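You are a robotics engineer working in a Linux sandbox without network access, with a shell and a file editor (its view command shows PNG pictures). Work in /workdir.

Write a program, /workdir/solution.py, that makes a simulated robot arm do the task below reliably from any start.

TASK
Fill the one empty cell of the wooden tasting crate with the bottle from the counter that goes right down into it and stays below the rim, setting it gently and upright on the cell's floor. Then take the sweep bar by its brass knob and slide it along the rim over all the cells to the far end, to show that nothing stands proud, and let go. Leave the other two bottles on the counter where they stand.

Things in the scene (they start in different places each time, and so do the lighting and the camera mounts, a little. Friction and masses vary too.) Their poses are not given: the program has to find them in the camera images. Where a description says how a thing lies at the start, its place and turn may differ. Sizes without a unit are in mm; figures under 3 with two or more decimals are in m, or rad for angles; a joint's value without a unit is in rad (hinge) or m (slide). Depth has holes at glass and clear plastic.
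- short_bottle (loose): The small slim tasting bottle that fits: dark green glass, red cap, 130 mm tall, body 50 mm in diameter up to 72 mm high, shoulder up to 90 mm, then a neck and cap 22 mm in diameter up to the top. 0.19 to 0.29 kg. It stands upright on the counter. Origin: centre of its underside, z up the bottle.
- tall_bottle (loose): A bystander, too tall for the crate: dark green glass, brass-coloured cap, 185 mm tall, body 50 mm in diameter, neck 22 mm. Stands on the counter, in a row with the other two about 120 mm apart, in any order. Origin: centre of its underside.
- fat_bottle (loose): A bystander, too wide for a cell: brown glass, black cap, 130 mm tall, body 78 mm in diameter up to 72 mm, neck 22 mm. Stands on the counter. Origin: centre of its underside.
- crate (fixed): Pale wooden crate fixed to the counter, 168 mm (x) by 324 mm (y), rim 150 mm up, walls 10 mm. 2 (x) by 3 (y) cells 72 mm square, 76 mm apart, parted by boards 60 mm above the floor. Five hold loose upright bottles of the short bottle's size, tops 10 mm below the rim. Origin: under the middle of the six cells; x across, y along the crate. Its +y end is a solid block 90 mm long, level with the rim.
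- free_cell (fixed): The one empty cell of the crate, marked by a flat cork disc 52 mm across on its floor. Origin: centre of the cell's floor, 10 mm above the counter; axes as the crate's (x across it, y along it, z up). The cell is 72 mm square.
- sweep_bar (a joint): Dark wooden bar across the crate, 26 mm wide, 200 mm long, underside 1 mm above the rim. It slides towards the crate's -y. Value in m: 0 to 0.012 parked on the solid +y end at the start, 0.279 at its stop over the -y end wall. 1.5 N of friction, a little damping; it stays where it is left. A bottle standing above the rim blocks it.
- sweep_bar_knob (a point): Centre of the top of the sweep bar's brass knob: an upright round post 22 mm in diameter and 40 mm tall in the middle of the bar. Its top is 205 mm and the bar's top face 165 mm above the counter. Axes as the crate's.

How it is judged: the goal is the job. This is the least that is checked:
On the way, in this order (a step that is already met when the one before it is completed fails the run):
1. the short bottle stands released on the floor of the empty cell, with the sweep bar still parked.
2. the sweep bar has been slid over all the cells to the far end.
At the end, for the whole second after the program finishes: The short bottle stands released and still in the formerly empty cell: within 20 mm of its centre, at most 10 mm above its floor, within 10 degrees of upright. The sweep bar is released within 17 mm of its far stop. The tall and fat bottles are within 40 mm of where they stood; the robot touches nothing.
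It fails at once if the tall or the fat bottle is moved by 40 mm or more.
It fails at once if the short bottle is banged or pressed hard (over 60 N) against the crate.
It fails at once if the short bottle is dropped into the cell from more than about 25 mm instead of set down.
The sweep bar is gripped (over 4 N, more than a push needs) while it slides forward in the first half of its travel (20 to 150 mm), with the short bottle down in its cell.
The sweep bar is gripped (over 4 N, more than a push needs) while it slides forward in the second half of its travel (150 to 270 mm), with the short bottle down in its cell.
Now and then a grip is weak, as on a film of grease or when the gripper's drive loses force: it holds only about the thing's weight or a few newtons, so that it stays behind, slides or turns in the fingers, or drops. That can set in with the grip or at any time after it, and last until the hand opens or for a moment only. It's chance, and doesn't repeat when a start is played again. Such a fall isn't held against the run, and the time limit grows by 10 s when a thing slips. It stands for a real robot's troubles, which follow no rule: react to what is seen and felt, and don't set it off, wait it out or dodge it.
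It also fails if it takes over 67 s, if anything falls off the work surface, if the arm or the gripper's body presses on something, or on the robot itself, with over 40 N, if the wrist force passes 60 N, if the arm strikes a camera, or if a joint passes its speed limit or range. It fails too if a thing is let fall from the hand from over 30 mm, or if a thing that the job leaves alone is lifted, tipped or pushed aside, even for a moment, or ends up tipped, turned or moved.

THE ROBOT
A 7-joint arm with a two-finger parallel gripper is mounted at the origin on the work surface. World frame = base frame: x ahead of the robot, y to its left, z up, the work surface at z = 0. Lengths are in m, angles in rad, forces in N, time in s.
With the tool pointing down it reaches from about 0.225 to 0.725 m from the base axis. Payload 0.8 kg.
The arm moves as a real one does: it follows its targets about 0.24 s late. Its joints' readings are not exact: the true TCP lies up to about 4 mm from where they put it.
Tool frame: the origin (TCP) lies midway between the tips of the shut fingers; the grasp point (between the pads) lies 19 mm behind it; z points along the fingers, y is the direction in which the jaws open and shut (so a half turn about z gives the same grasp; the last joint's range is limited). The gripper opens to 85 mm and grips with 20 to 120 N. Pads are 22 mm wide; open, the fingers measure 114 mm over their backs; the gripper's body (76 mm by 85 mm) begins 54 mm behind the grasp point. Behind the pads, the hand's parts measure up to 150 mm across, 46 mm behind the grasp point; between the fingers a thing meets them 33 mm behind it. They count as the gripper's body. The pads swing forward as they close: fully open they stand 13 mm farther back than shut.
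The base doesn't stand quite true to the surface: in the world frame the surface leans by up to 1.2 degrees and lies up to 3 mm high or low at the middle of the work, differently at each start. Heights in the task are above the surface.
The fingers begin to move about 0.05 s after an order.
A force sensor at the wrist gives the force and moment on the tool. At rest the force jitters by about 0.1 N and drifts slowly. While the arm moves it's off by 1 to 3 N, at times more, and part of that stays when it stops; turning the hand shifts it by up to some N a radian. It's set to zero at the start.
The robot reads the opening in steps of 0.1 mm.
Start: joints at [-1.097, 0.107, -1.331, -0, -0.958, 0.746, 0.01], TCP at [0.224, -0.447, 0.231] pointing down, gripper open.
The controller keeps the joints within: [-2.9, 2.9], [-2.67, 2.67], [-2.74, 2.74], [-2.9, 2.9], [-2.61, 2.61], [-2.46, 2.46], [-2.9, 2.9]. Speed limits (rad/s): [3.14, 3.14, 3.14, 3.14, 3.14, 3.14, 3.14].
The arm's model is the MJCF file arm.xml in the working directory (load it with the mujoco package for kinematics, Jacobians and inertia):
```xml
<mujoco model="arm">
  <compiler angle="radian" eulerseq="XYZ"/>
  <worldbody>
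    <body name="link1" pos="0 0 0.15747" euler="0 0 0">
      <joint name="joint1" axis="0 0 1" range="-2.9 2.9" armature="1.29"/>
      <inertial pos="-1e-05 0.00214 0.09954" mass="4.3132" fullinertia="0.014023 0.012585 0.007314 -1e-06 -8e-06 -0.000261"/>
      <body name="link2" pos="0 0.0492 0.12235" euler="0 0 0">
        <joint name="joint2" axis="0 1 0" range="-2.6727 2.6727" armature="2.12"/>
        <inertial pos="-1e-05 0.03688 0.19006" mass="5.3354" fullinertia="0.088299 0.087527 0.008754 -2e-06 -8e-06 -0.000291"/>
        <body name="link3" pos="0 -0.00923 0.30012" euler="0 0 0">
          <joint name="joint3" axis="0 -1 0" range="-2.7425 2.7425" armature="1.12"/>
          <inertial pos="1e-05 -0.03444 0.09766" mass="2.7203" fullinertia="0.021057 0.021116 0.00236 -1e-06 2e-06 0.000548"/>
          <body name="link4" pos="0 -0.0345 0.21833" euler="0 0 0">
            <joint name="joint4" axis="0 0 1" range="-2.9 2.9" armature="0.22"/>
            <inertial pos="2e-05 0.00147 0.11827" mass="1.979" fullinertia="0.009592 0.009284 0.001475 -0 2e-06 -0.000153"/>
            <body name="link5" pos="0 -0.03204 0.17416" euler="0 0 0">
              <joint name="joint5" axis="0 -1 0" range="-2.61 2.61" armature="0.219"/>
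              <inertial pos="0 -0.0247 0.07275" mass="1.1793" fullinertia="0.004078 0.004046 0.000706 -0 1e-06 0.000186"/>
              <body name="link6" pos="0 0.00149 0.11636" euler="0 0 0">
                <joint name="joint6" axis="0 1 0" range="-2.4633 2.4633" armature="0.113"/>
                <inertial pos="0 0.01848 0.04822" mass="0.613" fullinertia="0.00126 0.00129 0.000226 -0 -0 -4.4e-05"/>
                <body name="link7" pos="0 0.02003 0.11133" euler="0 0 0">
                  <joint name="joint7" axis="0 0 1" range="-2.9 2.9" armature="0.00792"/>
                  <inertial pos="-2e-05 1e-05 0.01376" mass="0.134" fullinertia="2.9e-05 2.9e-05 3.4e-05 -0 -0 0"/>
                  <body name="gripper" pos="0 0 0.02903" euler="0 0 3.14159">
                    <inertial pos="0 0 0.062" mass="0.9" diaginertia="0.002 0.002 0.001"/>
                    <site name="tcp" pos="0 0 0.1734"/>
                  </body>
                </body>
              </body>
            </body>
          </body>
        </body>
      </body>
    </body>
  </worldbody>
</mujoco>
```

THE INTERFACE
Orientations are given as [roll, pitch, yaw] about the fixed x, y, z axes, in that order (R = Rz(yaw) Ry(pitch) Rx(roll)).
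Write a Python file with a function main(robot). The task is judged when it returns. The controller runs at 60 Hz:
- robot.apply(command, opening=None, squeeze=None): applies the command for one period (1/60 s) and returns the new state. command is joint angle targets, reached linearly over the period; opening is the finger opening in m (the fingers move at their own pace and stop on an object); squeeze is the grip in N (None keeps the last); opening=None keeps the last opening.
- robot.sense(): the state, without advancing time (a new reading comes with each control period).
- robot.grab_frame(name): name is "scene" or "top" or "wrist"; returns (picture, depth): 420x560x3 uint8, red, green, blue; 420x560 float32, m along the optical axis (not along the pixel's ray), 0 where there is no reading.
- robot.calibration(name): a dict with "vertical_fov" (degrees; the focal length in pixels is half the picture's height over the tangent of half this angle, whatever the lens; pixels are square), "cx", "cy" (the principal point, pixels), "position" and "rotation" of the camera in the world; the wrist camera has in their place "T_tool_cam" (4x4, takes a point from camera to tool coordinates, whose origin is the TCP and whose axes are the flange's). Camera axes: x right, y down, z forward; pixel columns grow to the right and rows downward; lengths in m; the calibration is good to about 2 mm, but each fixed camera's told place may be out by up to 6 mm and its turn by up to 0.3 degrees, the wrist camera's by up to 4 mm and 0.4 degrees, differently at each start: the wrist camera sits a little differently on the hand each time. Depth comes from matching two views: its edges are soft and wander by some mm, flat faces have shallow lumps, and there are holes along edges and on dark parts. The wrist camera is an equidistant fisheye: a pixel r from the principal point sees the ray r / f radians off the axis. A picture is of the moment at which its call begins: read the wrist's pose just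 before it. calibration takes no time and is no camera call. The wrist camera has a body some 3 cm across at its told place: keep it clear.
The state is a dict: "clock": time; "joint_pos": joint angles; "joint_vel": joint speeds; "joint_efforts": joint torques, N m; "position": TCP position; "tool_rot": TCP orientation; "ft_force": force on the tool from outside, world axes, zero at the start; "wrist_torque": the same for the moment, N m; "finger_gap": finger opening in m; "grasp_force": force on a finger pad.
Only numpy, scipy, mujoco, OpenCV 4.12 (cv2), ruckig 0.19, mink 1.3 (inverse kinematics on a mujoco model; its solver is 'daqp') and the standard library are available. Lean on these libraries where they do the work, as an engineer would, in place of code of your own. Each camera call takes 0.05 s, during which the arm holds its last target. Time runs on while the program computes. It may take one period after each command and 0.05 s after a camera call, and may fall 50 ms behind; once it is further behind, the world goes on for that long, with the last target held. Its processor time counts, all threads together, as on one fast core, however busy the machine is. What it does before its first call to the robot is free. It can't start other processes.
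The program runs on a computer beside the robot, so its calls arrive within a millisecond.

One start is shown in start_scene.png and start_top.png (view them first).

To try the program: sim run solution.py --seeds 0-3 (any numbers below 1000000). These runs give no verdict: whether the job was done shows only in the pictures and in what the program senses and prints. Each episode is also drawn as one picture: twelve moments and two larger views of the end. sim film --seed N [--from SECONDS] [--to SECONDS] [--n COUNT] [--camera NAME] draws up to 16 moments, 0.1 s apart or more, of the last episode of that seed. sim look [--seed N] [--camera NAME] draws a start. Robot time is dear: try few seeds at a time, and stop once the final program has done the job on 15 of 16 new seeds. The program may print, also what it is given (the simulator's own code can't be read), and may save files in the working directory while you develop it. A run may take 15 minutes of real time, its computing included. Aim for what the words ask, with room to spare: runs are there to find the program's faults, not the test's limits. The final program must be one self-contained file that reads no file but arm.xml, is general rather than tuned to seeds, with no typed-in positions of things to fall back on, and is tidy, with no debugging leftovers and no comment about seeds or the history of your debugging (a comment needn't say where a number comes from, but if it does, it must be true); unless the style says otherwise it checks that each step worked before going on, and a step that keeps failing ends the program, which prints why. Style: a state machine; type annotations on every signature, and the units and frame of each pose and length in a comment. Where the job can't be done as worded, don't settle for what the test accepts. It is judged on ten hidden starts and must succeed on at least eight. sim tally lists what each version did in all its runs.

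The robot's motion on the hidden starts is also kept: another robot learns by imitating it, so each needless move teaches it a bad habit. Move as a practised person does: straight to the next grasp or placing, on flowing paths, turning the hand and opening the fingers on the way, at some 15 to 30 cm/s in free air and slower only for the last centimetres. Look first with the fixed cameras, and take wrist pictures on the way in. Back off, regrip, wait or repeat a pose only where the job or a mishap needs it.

View /workdir/start_scene.png

View /workdir/start_top.png

```bash
cd /workdir; ls -la; sim --help; sim run --help; sim film --help; sim look --help; nproc; python -V
```

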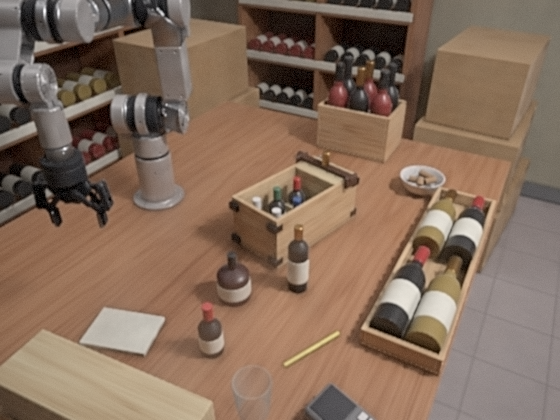

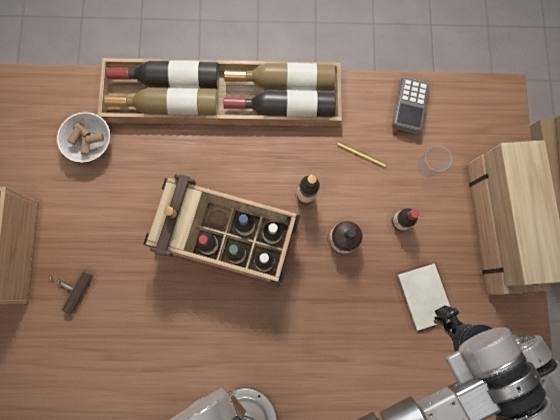

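```text
total 668
drwxr-xr-x  3 agent agent   4096 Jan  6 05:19 .
drwxr-xr-x 23 root  root    4096 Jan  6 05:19 ..
-rw-r--r--  1 agent agent   2409 Jan  1  1970 arm.xml
drwxr-xr-x  2 agent agent   4096 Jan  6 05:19 pics
-rw-r--r--  1 agent agent 356022 Jan  1  1970 start_scene.png
-rw-r--r--  1 agent agent 309110 Jan  1  1970 start_top.png
usage: sim [-h] {run,look,film,tally} ...

positional arguments:
  {run,look,film,tally}

options:
  -h, --help            show this help message and exit
usage: sim run [-h] [--seeds SEEDS] [--film] program

positional arguments:
  program

options:
  -h, --help     show this help message and exit
  --seeds SEEDS
  --film
usage: sim film [-h] [--seed SEED] [--from START] [--to STOP] [--n N]
                [--camera CAMERA]

options:
  -h, --help       show this help message and exit
  --seed SEED
  --from START
  --to STOP
  --n N
  --camera CAMERA
usage: sim look [-h] [--seed SEED] [--camera CAMERA]

options:
  -h, --help       show this help message and exit
  --seed SEED
  --camera CAMERA
4
Python 3.13.15
```

```bash
cd /workdir; mkdir -p dev; cat > dev/grab.py <<'E'
import pickle, numpy as np, os, glob
def main(robot):
    d={'state':robot.sense()}
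    for n in ('top','scene','wrist'):
        d[n]=robot.grab_frame(n); d['cal_'+n]=robot.calibration(n)
    print(d['state']); print(d['cal_top'],d['cal_scene'],d['cal_wrist'])
    import hashlib
    pickle.dump(d,open('dev/g_%s.pkl'%hashlib.md5(d['top'][0].tobytes()).hexdigest()[:6],'wb'))
    print(hashlib.md5(d['top'][0].tobytes()).hexdigest()[:6])
E
time sim run dev/grab.py --seeds 0-7; ls dev pics
```

```text
seed 0: ran (1.45 s)
  peaks (forces smoothed over 0.04 s; joint_speed as a share of its limit): {'wrist_N': 0.24, 'joint_speed': 0.0}
  printed:
    {'clock': 0.0, 'joint_pos': array([-1.09691334e+00,  1.15688172e-01, -1.33076633e+00,  1.24574076e-03,
           -9.61519001e-01,  7.46326402e-01,  1.01082147e-02]), 'joint_vel': array([ 0.00185486, -0.00300683,  0.00184204,  0.00163962,  0.00011908,
            0.00319032,  0.00026537]), 'joint_efforts': array([-1.58639797e-01, -2.46696653e+01,  2.45591670e+01, -7.77651457e-01,
            1.95490773e+00,  4.90547911e-02,  5.76706827e-03]), 'position': array([ 0.22322913, -0.4452201 ,  0.22643669]), 'tool_rot': array([-3.14048495,  0.01271899, -1.10685216]), 'ft_force': array([0., 0., 0.]), 'wrist_torque': array([-0.00139303, -0.00090106, -0.00209534]), 'grasp_force': 0.0, 'finger_gap': 0.08537600000000001}
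    {'vertical_fov': 47.283123458543415, 'cx': 276.29512308737196, 'cy': 205.1893857704513, 'position': array([ 0.29793109, -0.07680956,  1.26250438]), 'rotation': array([-2.95325827,  0.00935971, -1.57809141])} {'vertical_fov': 47.66715480041255, 'cx': 285.5982392803473, 'cy': 207.85385719234014, 'position': array([ 0.9684632 , -0.93376475,  0.83284154]), 'rotation': array([-2.18027867, -0.00529572,  0.4922501 ])} {'vertical_fov': 65.70646984690485, 'cx': 275.6894538158093, 'cy': 214.4363790505205, 'T_tool_cam': array([[-7.04491032e-04, -9.60490704e-01, -2.78311178e-01,
             7.14091201e-02],
           [ 9.99999748e-01, -7.00283660e-04, -1.14529748e-04,
            -6.15626427e-03],
           [-8.48920125e-05, -2.78311189e-01,  9.60490955e-01,
            -1.42251521e-01],
           [ 0.00000000e+00,  0.00000000e+00,  0.00000000e+00,
             1.00000000e+00]])}
    cabae8
seed 1: ran (1.45 s)
  peaks (forces smoothed over 0.04 s; joint_speed as a share of its limit): {'wrist_N': 0.2, 'joint_speed': 0.0}
  printed:
    {'clock': 0.0, 'joint_pos': array([-1.09714504e+00,  1.15728264e-01, -1.33077462e+00,  1.21281780e-03,
           -9.61420558e-01,  7.46311053e-01,  1.00987912e-02]), 'joint_vel': array([ 1.58526293e-03, -2.37104365e-03,  3.32185930e-03,  2.77288708e-03,
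            5.25852890e-05,  5.00634731e-04,  6.27210429e-04]), 'joint_efforts': array([ 6.36210962e-01, -2.47651114e+01,  2.45604993e+01, -7.27243699e-01,
            1.94595406e+00,  6.12352564e-02,  5.65856232e-03]), 'position': array([ 0.22313191, -0.44531271,  0.22642042]), 'tool_rot': array([-3.14051683,  0.01265325, -1.10707906]), 'ft_force': array([0., 0., 0.]), 'wrist_torque': array([ 0.0020677 , -0.00473081,  0.00139966]), 'grasp_force': 0.0, 'finger_gap': 0.08537600000000001}
    {'vertical_fov': 47.283123458543415, 'cx': 276.29512308737196, 'cy': 205.1893857704513, 'position': array([ 0.30124009, -0.05077601,  1.28439262]), 'rotation': array([-2.96117283,  0.00321699, -1.59066583])} {'vertical_fov': 47.66715480041255, 'cx': 285.5982392803473, 'cy': 207.85385719234014, 'position': array([ 0.98417086, -0.94497924,  0.79468907]), 'rotation': array([-2.14795393,  0.00779289,  0.48627551])} {'vertical_fov': 65.70646984690485, 'cx': 275.6894538158093, 'cy': 214.4363790505205, 'T_tool_cam': array([[-7.04491032e-04, -9.60490704e-01, -2.78311178e-01,
             7.14093699e-02],
           [ 9.99999748e-01, -7.00283660e-04, -1.14529748e-04,
            -6.15759509e-03],
           [-8.48920125e-05, -2.78311189e-01,  9.60490955e-01,
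            -1.42255003e-01],
           [ 0.00000000e+00,  0.00000000e+00,  0.00000000e+00,
             1.00000000e+00]])}
    2c495f
seed 2: ran (1.45 s)
  peaks (forces smoothed over 0.04 s; joint_speed as a share of its limit): {'wrist_N': 0.64, 'joint_speed': 0.01}
  printed:
    {'clock': 0.0, 'joint_pos': array([-1.09681519e+00,  1.15560060e-01, -1.34218964e+00,  1.22760830e-03,
           -9.61017349e-01,  7.46161273e-01,  1.01023233e-02]), 'joint_vel': array([ 0.00464108, -0.01914313,  0.02040446, -0.00089515,  0.0072386 ,
           -0.00352418,  0.0001251 ]), 'joint_efforts': array([-2.79972732e-01, -2.48118000e+01,  2.13774485e+01, -7.83429588e-01,
            1.78646511e+00,  7.40530561e-02, -1.01074902e-03]), 'position': array([ 0.22153869, -0.44183383,  0.22126347]), 'tool_rot': array([-3.14060839,  0.0233467 , -1.10675331]), 'ft_force': array([0., 0., 0.]), 'wrist_torque': array([ 0.00052074,  0.00271675, -0.00147965]), 'grasp_force': 0.0, 'finger_gap': 0.08537600000000001}
    {'vertical_fov': 47.283123458543415, 'cx': 276.29512308737196, 'cy': 205.1893857704513, 'position': array([ 0.28689455, -0.05306731,  1.28508596]), 'rotation': array([-2.94583215, -0.01408937, -1.55650359])} {'vertical_fov': 47.66715480041255, 'cx': 285.5982392803473, 'cy': 207.85385719234014, 'position': array([ 0.98458231, -0.92966547,  0.81485729]), 'rotation': array([-2.17968616,  0.01163047,  0.49222537])} {'vertical_fov': 65.70646984690485, 'cx': 275.6894538158093, 'cy': 214.4363790505205, 'T_tool_cam': array([[-7.04491032e-04, -9.60490704e-01, -2.78311178e-01,
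             7.14048344e-02],
           [ 9.99999748e-01, -7.00283660e-04, -1.14529748e-04,
            -6.16140132e-03],
           [-8.48920125e-05, -2.78311189e-01,  9.60490955e-01,
            -1.42258073e-01],
           [ 0.00000000e+00,  0.00000000e+00,  0.00000000e+00,
             1.00000000e+00]])}
    78cfbd
seed 3: ran (1.45 s)
  peaks (forces smoothed over 0.04 s; joint_speed as a share of its limit): {'wrist_N': 0.67, 'joint_speed': 0.01}
  printed:
    {'clock': 0.0, 'joint_pos': array([-1.09672141e+00,  1.15720796e-01, -1.34217149e+00,  1.23009412e-03,
           -9.60895116e-01,  7.46012696e-01,  1.01041149e-02]), 'joint_vel': array([ 4.60024990e-03, -1.86243519e-02,  1.92576329e-02, -2.89882464e-05,
            8.34678324e-03, -3.86014810e-03, -4.11115970e-05]), 'joint_efforts': array([-4.84482929e-01, -2.52514735e+01,  2.13445170e+01, -8.03572515e-01,
            1.72212660e+00,  1.28124294e-01,  6.95952200e-03]), 'position': array([ 0.22162333, -0.44189504,  0.22119977]), 'tool_rot': array([-3.14060465,  0.02321851, -1.10666128]), 'ft_force': array([0., 0., 0.]), 'wrist_torque': array([-0.00137615, -0.00191309, -0.00292545]), 'grasp_force': 0.0, 'finger_gap': 0.08537600000000001}
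    {'vertical_fov': 47.283123458543415, 'cx': 276.29512308737196, 'cy': 205.1893857704513, 'position': array([ 0.27896095, -0.05941731,  1.28061455]), 'rotation': array([-2.95938377,  0.0117483 , -1.54748619])} {'vertical_fov': 47.66715480041255, 'cx': 285.5982392803473, 'cy': 207.85385719234014, 'position': array([ 0.97026375, -0.9384886 ,  0.82908735]), 'rotation': array([-2.19345125, -0.01551881,  0.49891381])} {'vertical_fov': 65.70646984690485, 'cx': 275.6894538158093, 'cy': 214.4363790505205, 'T_tool_cam': array([[-7.04491032e-04, -9.60490704e-01, -2.78311178e-01,
             7.14079651e-02],
           [ 9.99999748e-01, -7.00283660e-04, -1.14529748e-04,
            -6.15789447e-03],
           [-8.48920125e-05, -2.78311189e-01,  9.60490955e-01,
            -1.42253845e-01],
           [ 0.00000000e+00,  0.00000000e+00,  0.00000000e+00,
             1.00000000e+00]])}
    f8e723
seed 4: ran (1.45 s)
  peaks (forces smoothed over 0.04 s; joint_speed as a share of its limit): {'wrist_N': 0.19, 'joint_speed': 0.0}
  printed:
    {'clock': 0.0, 'joint_pos': array([-1.09711599e+00,  1.15777301e-01, -1.33077458e+00,  1.24052652e-03,
           -9.61458943e-01,  7.46263828e-01,  1.00939544e-02]), 'joint_vel': array([ 0.00226844, -0.00258406,  0.00197376,  0.00122133,  0.00135054,
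            0.00178954, -0.0001802 ]), 'joint_efforts': array([ 3.00315530e-01, -2.49091112e+01,  2.45466099e+01, -7.47929562e-01,
            1.91897825e+00,  8.34564994e-02, -2.52569529e-03]), 'position': array([ 0.22315344, -0.44529832,  0.22639272]), 'tool_rot': array([-3.14048967,  0.01269367, -1.1070414 ]), 'ft_force': array([0., 0., 0.]), 'wrist_torque': array([ 0.00543378, -0.00390277,  0.00583526]), 'grasp_force': 0.0, 'finger_gap': 0.08537600000000001}
    {'vertical_fov': 47.283123458543415, 'cx': 276.29512308737196, 'cy': 205.1893857704513, 'position': array([ 0.29617636, -0.0607426 ,  1.28992454]), 'rotation': array([-2.95487384, -0.00585422, -1.47587112])} {'vertical_fov': 47.66715480041255, 'cx': 285.5982392803473, 'cy': 207.85385719234014, 'position': array([ 0.99399451, -0.9057195 ,  0.82703612]), 'rotation': array([-2.16699506,  0.02304673,  0.51082117])} {'vertical_fov': 65.70646984690485, 'cx': 275.6894538158093, 'cy': 214.4363790505205, 'T_tool_cam': array([[-7.04491032e-04, -9.60490704e-01, -2.78311178e-01,
             7.14109250e-02],
           [ 9.99999748e-01, -7.00283660e-04, -1.14529748e-04,
            -6.15683162e-03],
           [-8.48920125e-05, -2.78311189e-01,  9.60490955e-01,
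            -1.42255267e-01],
           [ 0.00000000e+00,  0.00000000e+00,  0.00000000e+00,
             1.00000000e+00]])}
    d214ea
seed 5: ran (1.45 s)
  peaks (forces smoothed over 0.04 s; joint_speed as a share of its limit): {'wrist_N': 0.64, 'joint_speed': 0.01}
  printed:
    {'clock': 0.0, 'joint_pos': array([-1.09683307e+00,  1.15502386e-01, -1.34219864e+00,  1.21877121e-03,
           -9.60976573e-01,  7.46198602e-01,  1.00926053e-02]), 'joint_vel': array([ 3.31633138e-03, -2.02566954e-02,  1.95664983e-02, -3.31214593e-06,
            7.61805802e-03, -5.99960101e-03, -7.23156113e-04]), 'joint_efforts': array([-2.45486706e-01, -2.46731865e+01,  2.13945573e+01, -7.89266580e-01,
            1.80348463e+00,  5.53006563e-02,  8.30169075e-03]), 'position': array([ 0.22152978, -0.4418437 ,  0.22129104]), 'tool_rot': array([-3.14061643,  0.02329448, -1.10676266]), 'ft_force': array([0., 0., 0.]), 'wrist_torque': array([-0.00045922,  0.00122918,  0.00197039]), 'grasp_force': 0.0, 'finger_gap': 0.08537600000000001}
    {'vertical_fov': 47.283123458543415, 'cx': 276.29512308737196, 'cy': 205.1893857704513, 'position': array([ 0.29041245, -0.06219386,  1.27131558]), 'rotation': array([-2.95731854e+00,  6.61322592e-04, -1.58681783e+00])} {'vertical_fov': 47.66715480041255, 'cx': 285.5982392803473, 'cy': 207.85385719234014, 'position': array([ 0.97479701, -0.95069676,  0.80960563]), 'rotation': array([-2.15959044, -0.02390259,  0.49044385])} {'vertical_fov': 65.70646984690485, 'cx': 275.6894538158093, 'cy': 214.4363790505205, 'T_tool_cam': array([[-7.04491032e-04, -9.60490704e-01, -2.78311178e-01,
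             7.14045657e-02],
           [ 9.99999748e-01, -7.00283660e-04, -1.14529748e-04,
            -6.16064748e-03],
           [-8.48920125e-05, -2.78311189e-01,  9.60490955e-01,
            -1.42255903e-01],
           [ 0.00000000e+00,  0.00000000e+00,  0.00000000e+00,
             1.00000000e+00]])}
    021b97
seed 6: ran (1.45 s)
  peaks (forces smoothed over 0.04 s; joint_speed as a share of its limit): {'wrist_N': 0.07, 'joint_speed': 0.0}
  printed:
    {'clock': 0.0, 'joint_pos': array([-1.09707027e+00,  1.06691280e-01, -1.34254825e+00,  1.25969759e-03,
           -9.61095328e-01,  7.46244561e-01,  1.00997810e-02]), 'joint_vel': array([ 0.00220455, -0.00068883, -0.00028107,  0.00195159,  0.00086987,
           -0.00075535,  0.00040119]), 'joint_efforts': array([ 2.46789261e-01, -2.75184630e+01,  2.15448001e+01, -7.51518559e-01,
            1.76767775e+00,  6.34745097e-02,  1.29002989e-03]), 'position': array([ 0.22158178, -0.44216567,  0.22547748]), 'tool_rot': array([-3.14049355,  0.01499852, -1.10699969]), 'ft_force': array([0., 0., 0.]), 'wrist_torque': array([0.00239056, 0.00086995, 0.00110876]), 'grasp_force': 0.0, 'finger_gap': 0.08537600000000001}
    {'vertical_fov': 47.283123458543415, 'cx': 276.29512308737196, 'cy': 205.1893857704513, 'position': array([ 0.33531183, -0.07077978,  1.27934064]), 'rotation': array([-2.98317784e+00,  8.30657237e-05, -1.55816581e+00])} {'vertical_fov': 47.66715480041255, 'cx': 285.5982392803473, 'cy': 207.85385719234014, 'position': array([ 0.98165311, -0.93312301,  0.8252456 ]), 'rotation': array([-2.16808474,  0.00709349,  0.49012737])} {'vertical_fov': 65.70646984690485, 'cx': 275.6894538158093, 'cy': 214.4363790505205, 'T_tool_cam': array([[-7.04491032e-04, -9.60490704e-01, -2.78311178e-01,
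             7.14092949e-02],
           [ 9.99999748e-01, -7.00283660e-04, -1.14529748e-04,
            -6.15750431e-03],
           [-8.48920125e-05, -2.78311189e-01,  9.60490955e-01,
            -1.42254687e-01],
           [ 0.00000000e+00,  0.00000000e+00,  0.00000000e+00,
             1.00000000e+00]])}
    a684d2
seed 7: ran (1.45 s)
  peaks (forces smoothed over 0.04 s; joint_speed as a share of its limit): {'wrist_N': 0.67, 'joint_speed': 0.01}
  printed:
    {'clock': 0.0, 'joint_pos': array([-1.09675253e+00,  1.15566026e-01, -1.34219154e+00,  1.20390399e-03,
           -9.60936239e-01,  7.46147147e-01,  1.01000986e-02]), 'joint_vel': array([ 0.00418844, -0.01946171,  0.01996419, -0.00056269,  0.00892861,
           -0.00219079, -0.00050478]), 'joint_efforts': array([-4.21997705e-01, -2.48314357e+01,  2.13717474e+01, -7.77507924e-01,
            1.78121318e+00,  6.84102843e-02,  6.20924162e-03]), 'position': array([ 0.22157419, -0.44185628,  0.22126543]), 'tool_rot': array([-3.14063102,  0.0232591 , -1.10669174]), 'ft_force': array([0., 0., 0.]), 'wrist_torque': array([-0.00291809,  0.0019542 ,  0.00529406]), 'grasp_force': 0.0, 'finger_gap': 0.08537600000000001}
    {'vertical_fov': 47.283123458543415, 'cx': 276.29512308737196, 'cy': 205.1893857704513, 'position': array([ 0.26493714, -0.08214674,  1.26394956]), 'rotation': array([-2.92994872,  0.02723096, -1.54121472])} {'vertical_fov': 47.66715480041255, 'cx': 285.5982392803473, 'cy': 207.85385719234014, 'position': array([ 0.95493781, -0.9545653 ,  0.79218618]), 'rotation': array([-2.15758874,  0.01021687,  0.45944001])} {'vertical_fov': 65.70646984690485, 'cx': 275.6894538158093, 'cy': 214.4363790505205, 'T_tool_cam': array([[-7.04491032e-04, -9.60490704e-01, -2.78311178e-01,
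             7.14119588e-02],
           [ 9.99999748e-01, -7.00283660e-04, -1.14529748e-04,
            -6.15756770e-03],
           [-8.48920125e-05, -2.78311189e-01,  9.60490955e-01,
            -1.42258423e-01],
           [ 0.00000000e+00,  0.00000000e+00,  0.00000000e+00,
             1.00000000e+00]])}
    8ae249
8 run
dev:
g_021b97.pkl
g_2c495f.pkl
g_78cfbd.pkl
g_8ae249.pkl
g_a684d2.pkl
g_cabae8.pkl
g_d214ea.pkl
g_f8e723.pkl
grab.py

pics:

real	0m8.205s
user	0m0.025s
sys	0m0.004s
```

```bash
cd /workdir; cat > dev/view.py <<'E'
import pickle, numpy as np, cv2, sys
from scipy.spatial.transform import Rotation as R
ids='cabae8 2c495f 78cfbd f8e723 d214ea 021b97 a684d2 8ae249'.split()
def cloud(dep,c):
    f=210/np.tan(np.radians(c['vertical_fov'])/2)
    v,u=np.mgrid[:420,:560]
    P=np.stack([(u-c['cx'])/f*dep,(v-c['cy'])/f*dep,dep],-1)
    return P@R.from_euler('xyz',c['rotation']).as_matrix().T+c['position']
if __name__=='__main__':
  T=[];H=[];S=[]
  for i in ids:
    d=pickle.load(open(f'dev/g_{i}.pkl','rb'))
    T.append(d['top'][0][...,::-1]);S.append(d['scene'][0][...,::-1])
    P=cloud(d['top'][1],d['cal_top'])
    h=cv2.applyColorMap(np.clip((P[...,2]+.02)/.24*255,0,255).astype('u1'),cv2.COLORMAP_TURBO);h[d['top'][1]==0]=0
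    H.append(h)
  g=lambda L:np.vstack([np.hstack(L[:3]),np.hstack(L[3:6]),np.hstack(L[6:]+[L[0]*0])])
  cv2.imwrite('dev/T.png',g(T));cv2.imwrite('dev/H.png',g(H));cv2.imwrite('dev/S.png',g(S))
  d=pickle.load(open(f'dev/g_{ids[0]}.pkl','rb'))
  P=cloud(d['scene'][1],d['cal_scene'])
  h=cv2.applyColorMap(np.clip((P[...,2]+.02)/.24*255,0,255).astype('u1'),cv2.COLORMAP_TURBO);h[d['scene'][1]==0]=0
  w=cv2.applyColorMap(np.clip(d['wrist'][1]/.5*255,0,255).astype('u1'),cv2.COLORMAP_TURBO)
  cv2.imwrite('dev/W.png',np.vstack([np.hstack([S[0],h]),np.hstack([d['wrist'][0][...,::-1],w])]))
E
python dev/view.py
```

View /workdir/dev/T.png

View /workdir/dev/H.png

View /workdir/dev/W.png

View /workdir/dev/S.png

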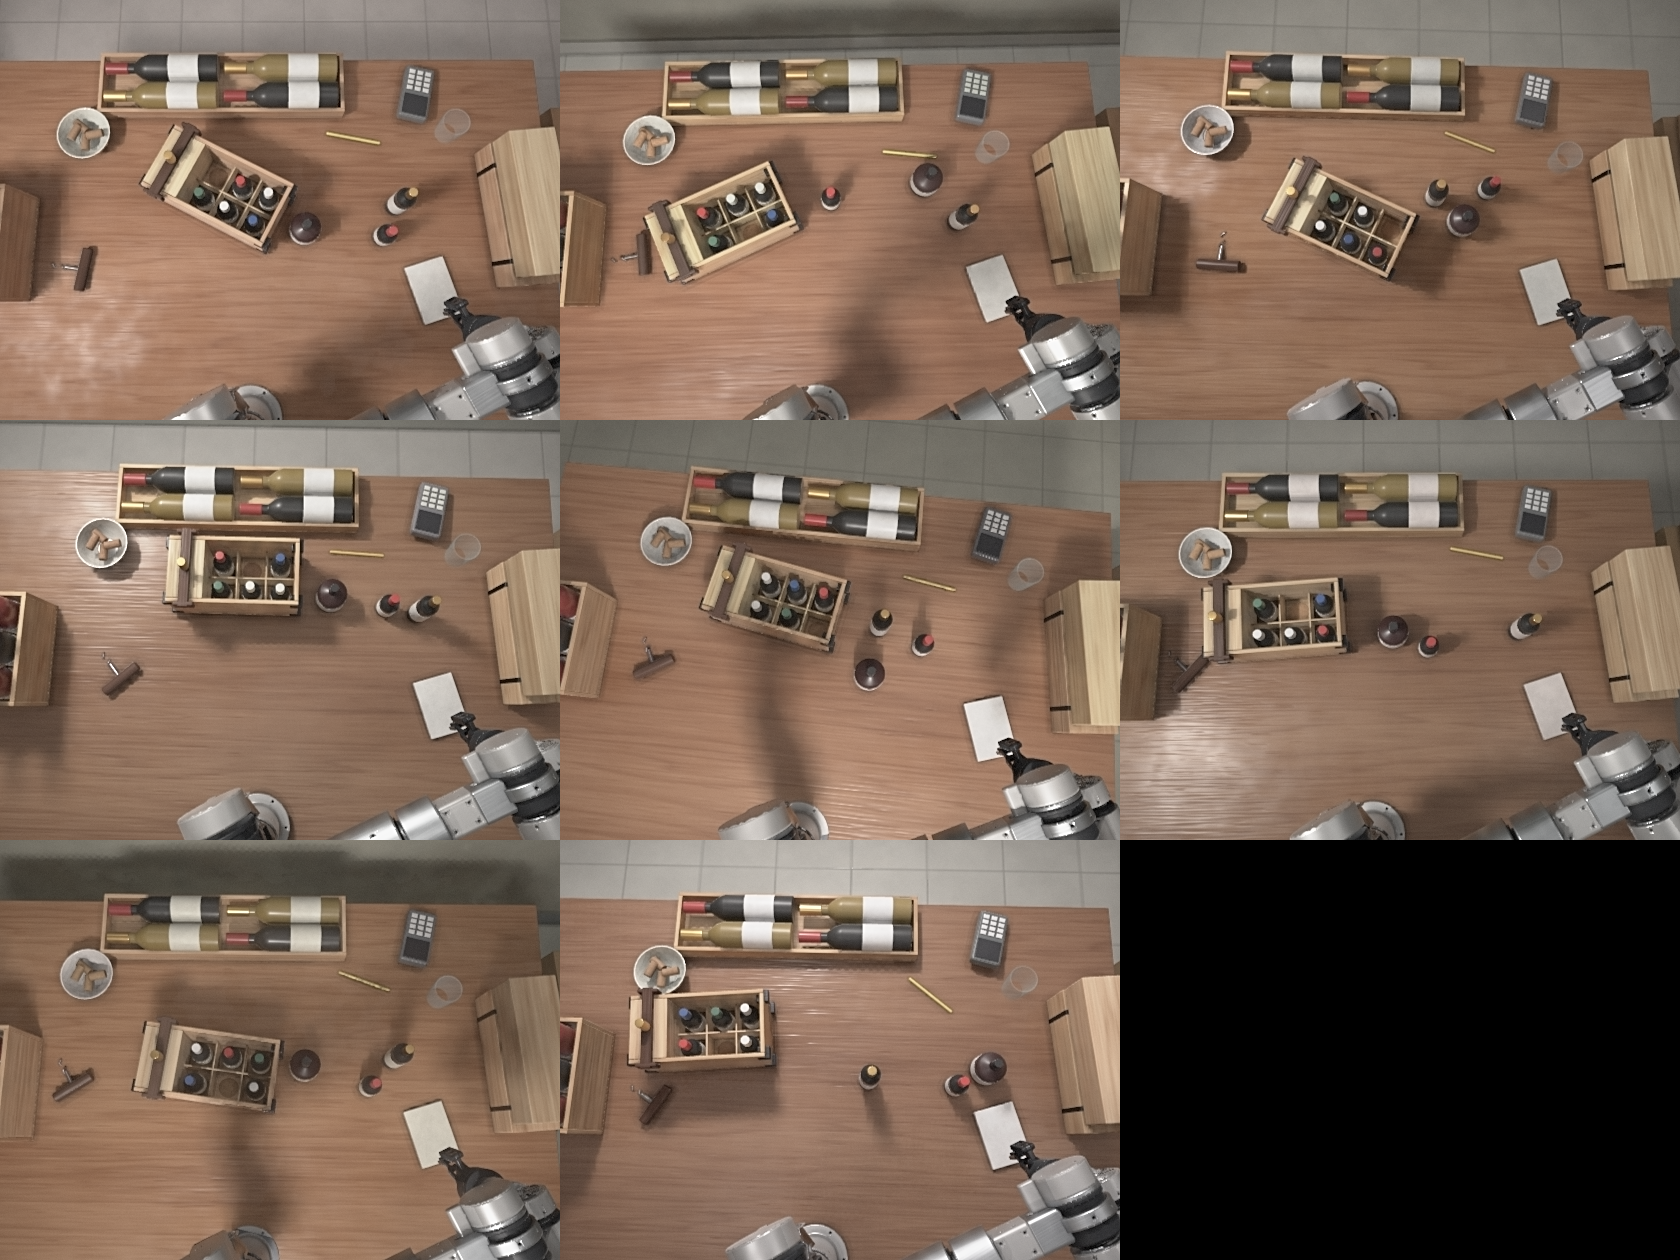

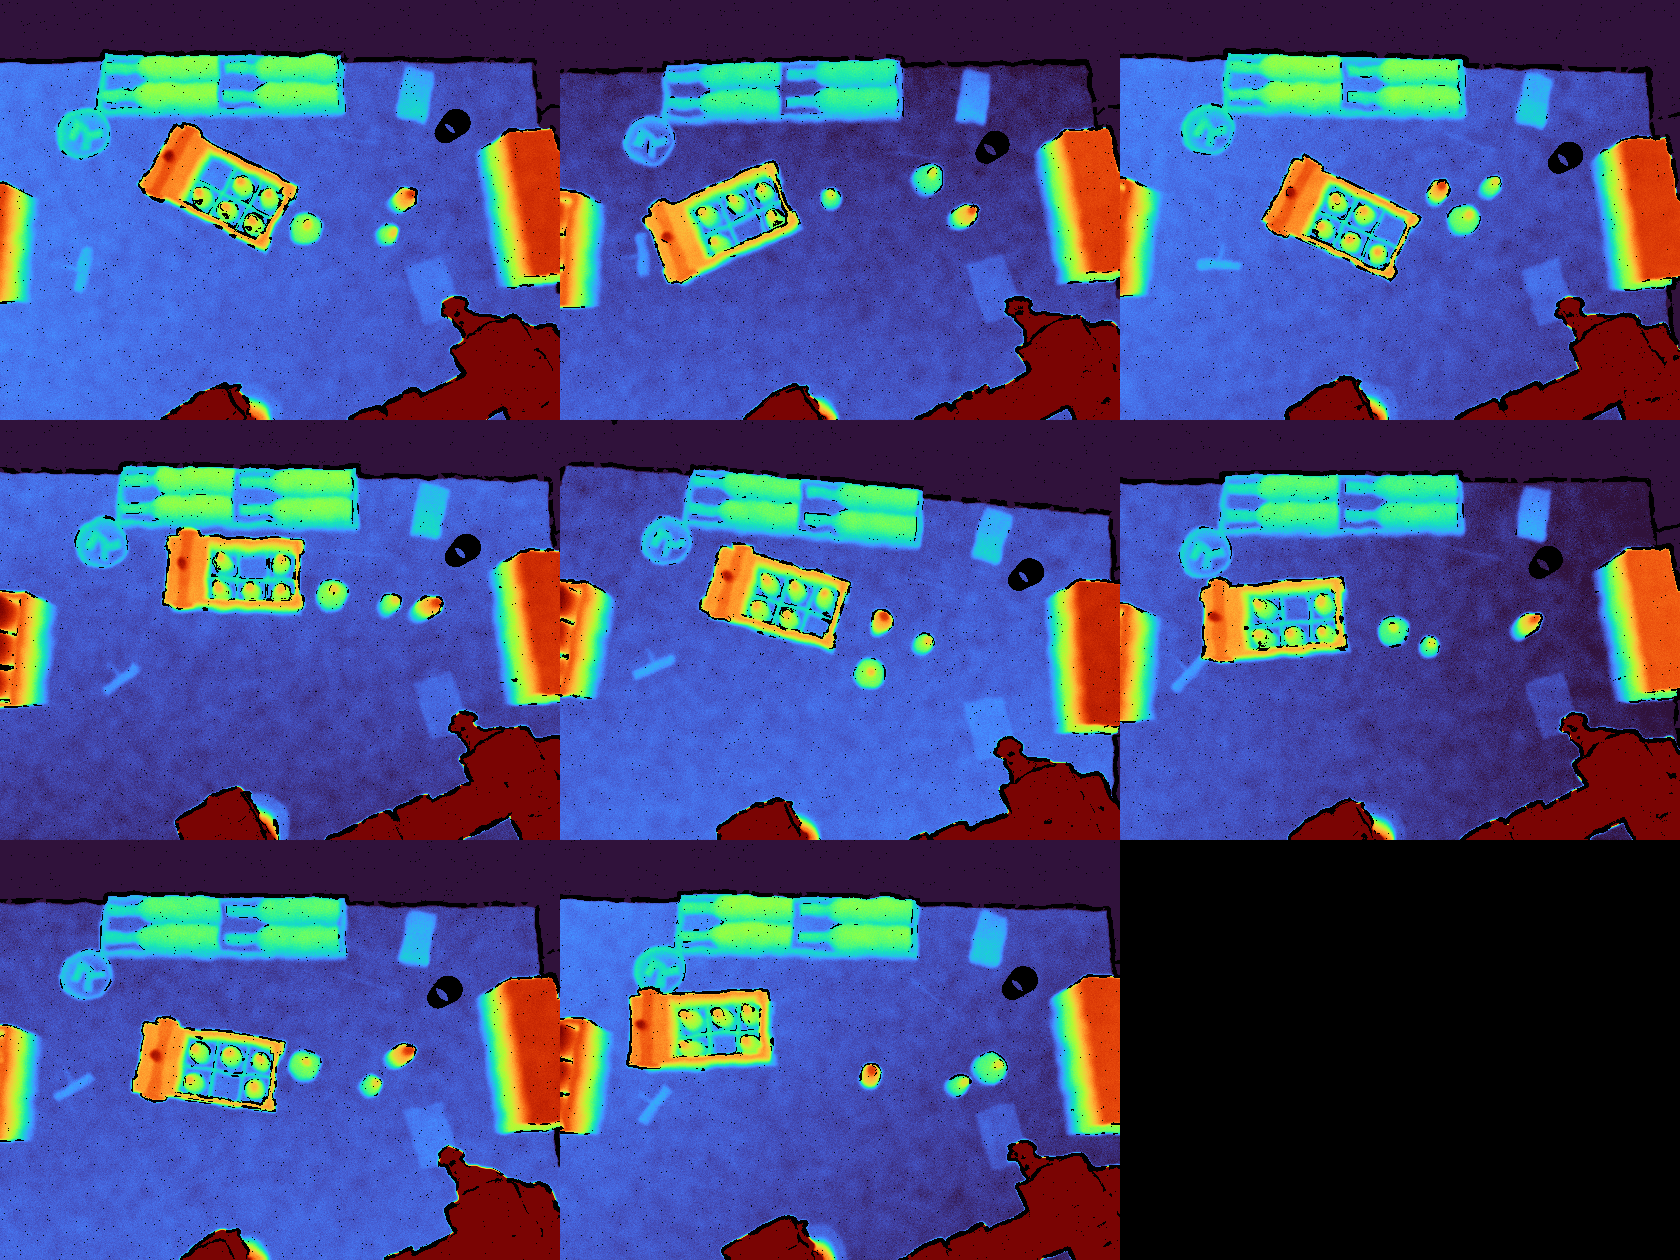

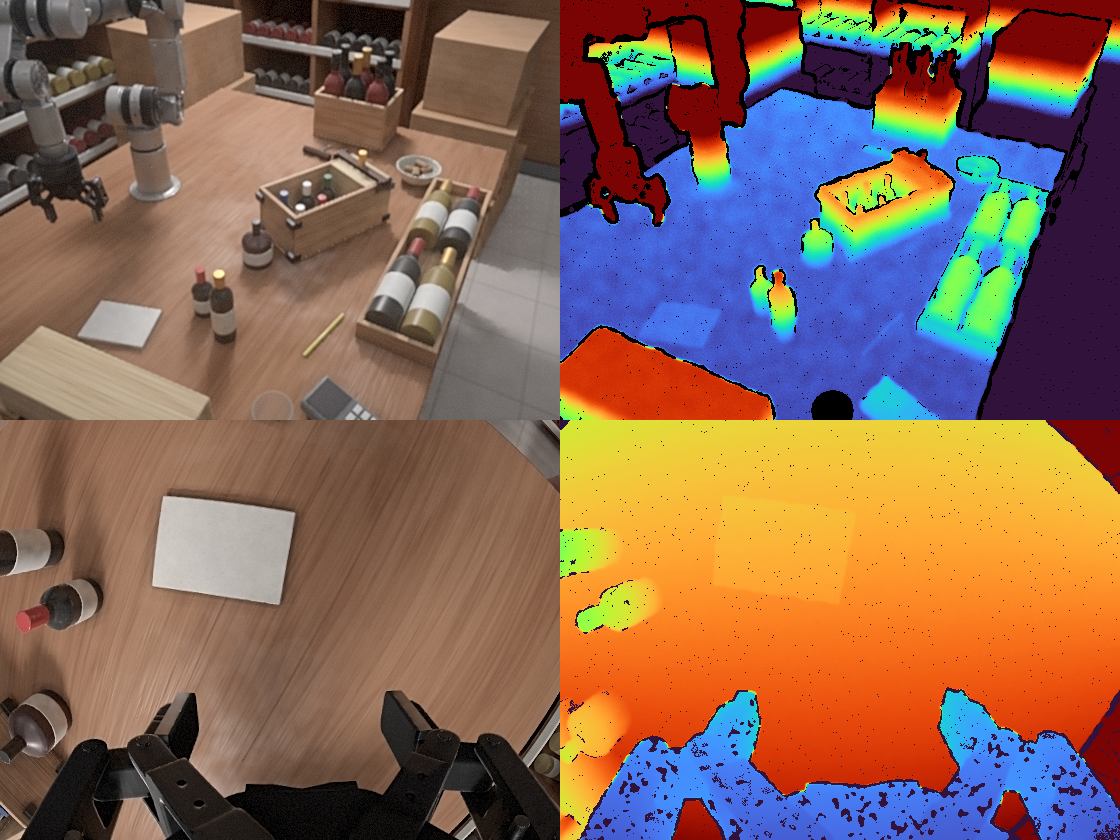

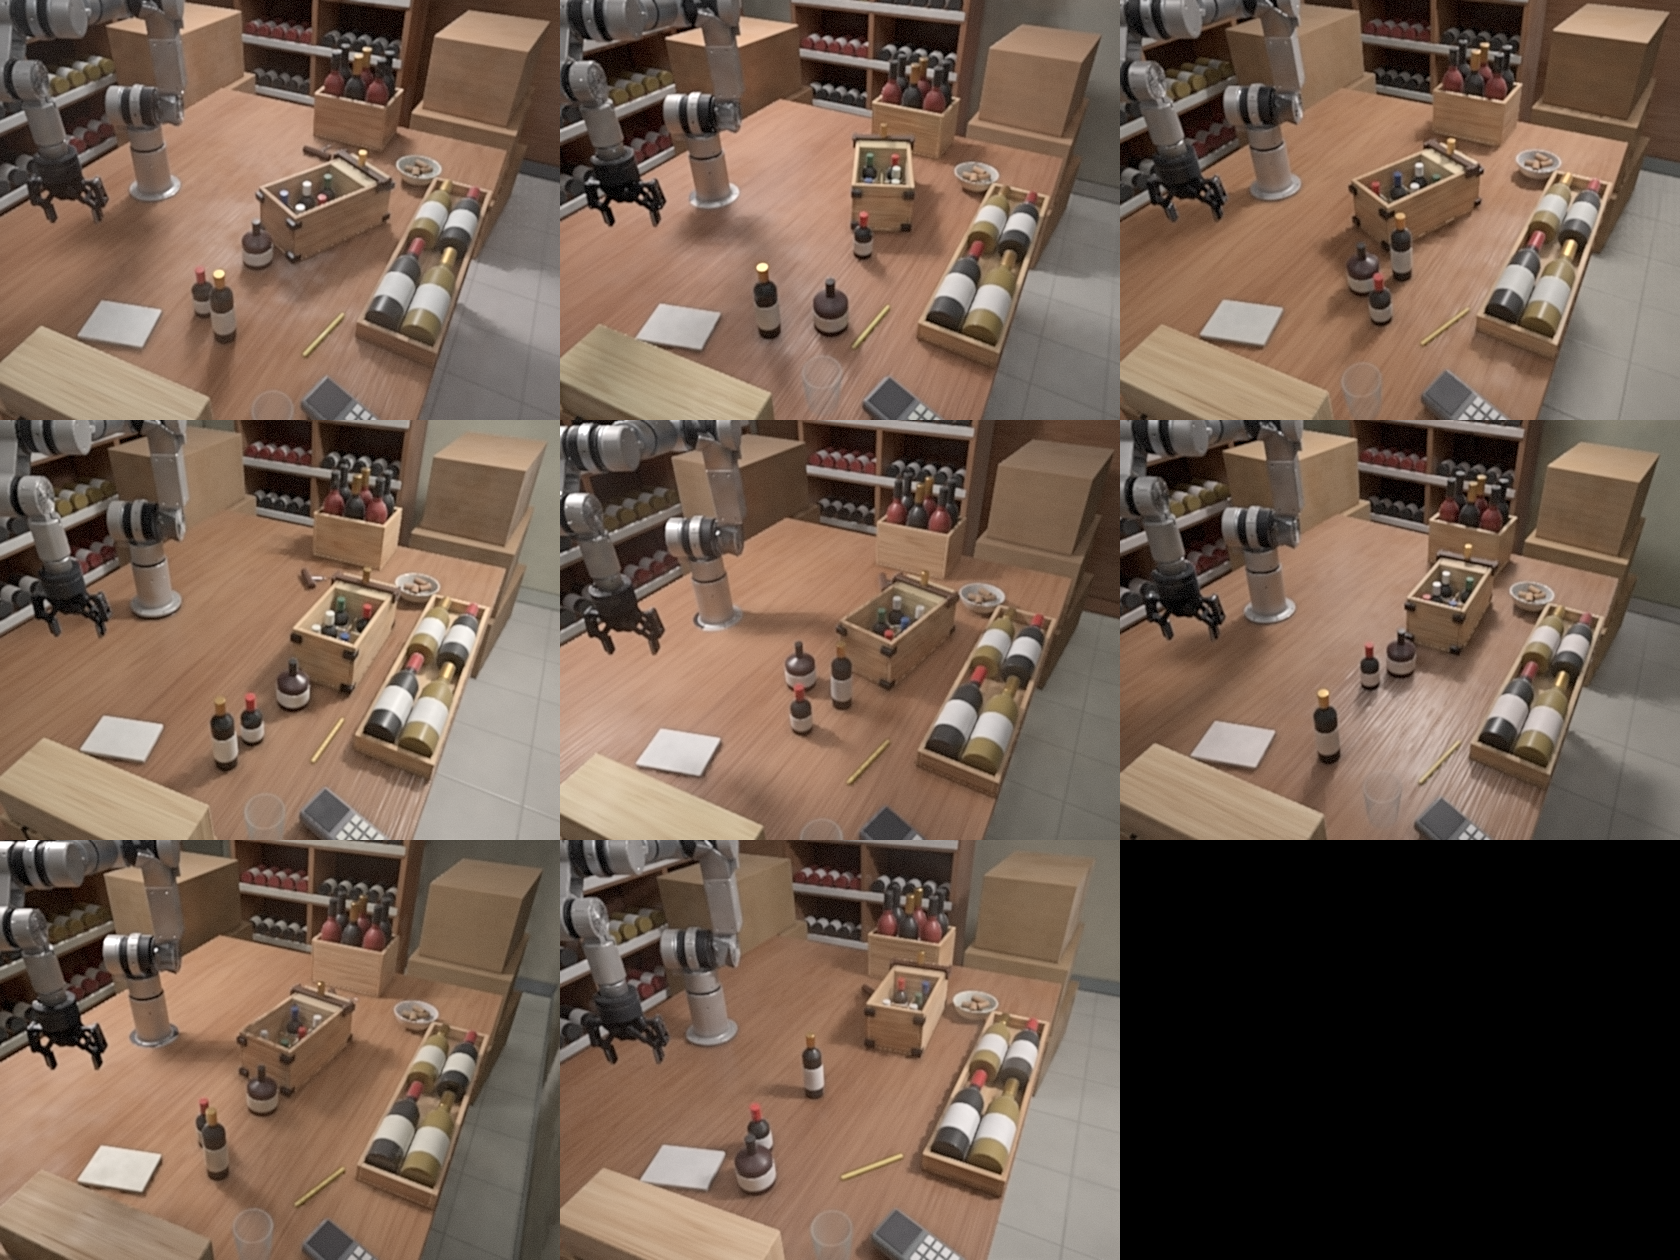

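```bash
cd /workdir; cat > dev/p1.py <<'E'
import sys; sys.path.insert(0,'dev')
from view import *
out=[]
for i in ids:
    d=pickle.load(open(f'dev/g_{i}.pkl','rb'))
    res=[]
    for n in('top','scene'):
        P=cloud(d[n][1],d['cal_'+n]);ok=d[n][1]>0
        Q=P[ok&(P[...,0]>.15)&(P[...,0]<.72)&(abs(P[...,1])<.5)&(abs(P[...,2])<.025)]
        A=np.c_[Q[:,0]-.45,Q[:,1],np.ones(len(Q))];k=np.ones(len(Q),bool)
        for t in(.01,.005,.003,.003):
            c=np.linalg.lstsq(A[k],Q[k,2],rcond=None)[0];k=abs(A@c-Q[:,2])<t
        print(i,n,np.degrees(c[:2]).round(2),(c[2]*1e3).round(1),(A@c-Q[:,2])[k].std().round(4))
        h=P[...,2]-(c[0]*(P[...,0]-.45)+c[1]*P[...,1]+c[2])
        k=ok&(h>.01)&(h<.22)&(P[...,0]>.25)&(P[...,0]<.75)&(abs(P[...,1])<.5)
        im=np.zeros((250,500),'f4')
        np.maximum.at(im,(((.75-P[k][:,0])/.002).astype(int),((.5-P[k][:,1])/.002).astype(int)),h[k])
        res.append(cv2.applyColorMap((im/.22*255).astype('u1'),cv2.COLORMAP_TURBO))
    out.append(np.hstack(res))
cv2.imwrite('dev/O.png',np.hstack([np.vstack(out[:4]),np.vstack(out[4:])]))
d=pickle.load(open(f'dev/g_{ids[3]}.pkl','rb'))
cv2.imwrite('dev/Z.png',cv2.resize(d['top'][0][90:220,150:460,::-1],None,fx=5,fy=5,interpolation=cv2.INTER_CUBIC))
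E
python dev/p1.py; python -c "
import mink,ruckig,inspect;print(inspect.signature(mink.solve_ik)); print([x for x in dir(ruckig) if x[0]!='_'])"
```

View /workdir/dev/O.png

View /workdir/dev/Z.png

```text
cabae8 top [-0.05  0.72] 8.1 0.0016
cabae8 scene [-0.33  0.84] 8.8 0.0015
2c495f top [-1.02  0.25] -4.1 0.0016
2c495f scene [-0.89  0.15] -0.2 0.0016
78cfbd top [0.36 0.81] 4.9 0.0016
78cfbd scene [0.24 1.15] 4.2 0.0015
f8e723 top [1.04 0.11] 0.5 0.0016
f8e723 scene [1.27 0.18] -5.3 0.0016
d214ea top [-0.79 -0.22] 5.5 0.0016
d214ea scene [-0.74 -0.15] 9.3 0.0016
021b97 top [-0.05  1.01] -5.7 0.0016
021b97 scene [-0.27  0.96] 1.1 0.0016
a684d2 top [-0.81 -0.05] 2.1 0.0016
a684d2 scene [-0.78  0.22] 5.7 0.0016
8ae249 top [0.68 0.87] 1.6 0.0016
8ae249 scene [0.29 1.06] 4.9 0.0016
(configuration: mink.configuration.Configuration, tasks: Sequence[mink.tasks.task.BaseTask], dt: float, solver: str, damping: float = 1e-12, safety_break: bool = False, limits: Optional[Sequence[mink.limits.limit.Limit]] = None, constraints: Optional[Sequence[mink.tasks.task.Task]] = None, **kwargs) -> numpy.ndarray
['Bound', 'BrakeProfile', 'Continuous', 'ControlInterface', 'Discrete', 'DurationDiscretization', 'Error', 'ErrorExecutionTimeCalculation', 'ErrorInvalidInput', 'ErrorPositionalLimits', 'ErrorSynchronizationCalculation', 'Finished', 'InputParameter', 'No', 'OutputParameter', 'Phase', 'Position', 'Profile', 'Result', 'Ruckig', 'RuckigError', 'Synchronization', 'Time', 'TimeIfNecessary', 'Trajectory', 'Velocity', 'Working']
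```

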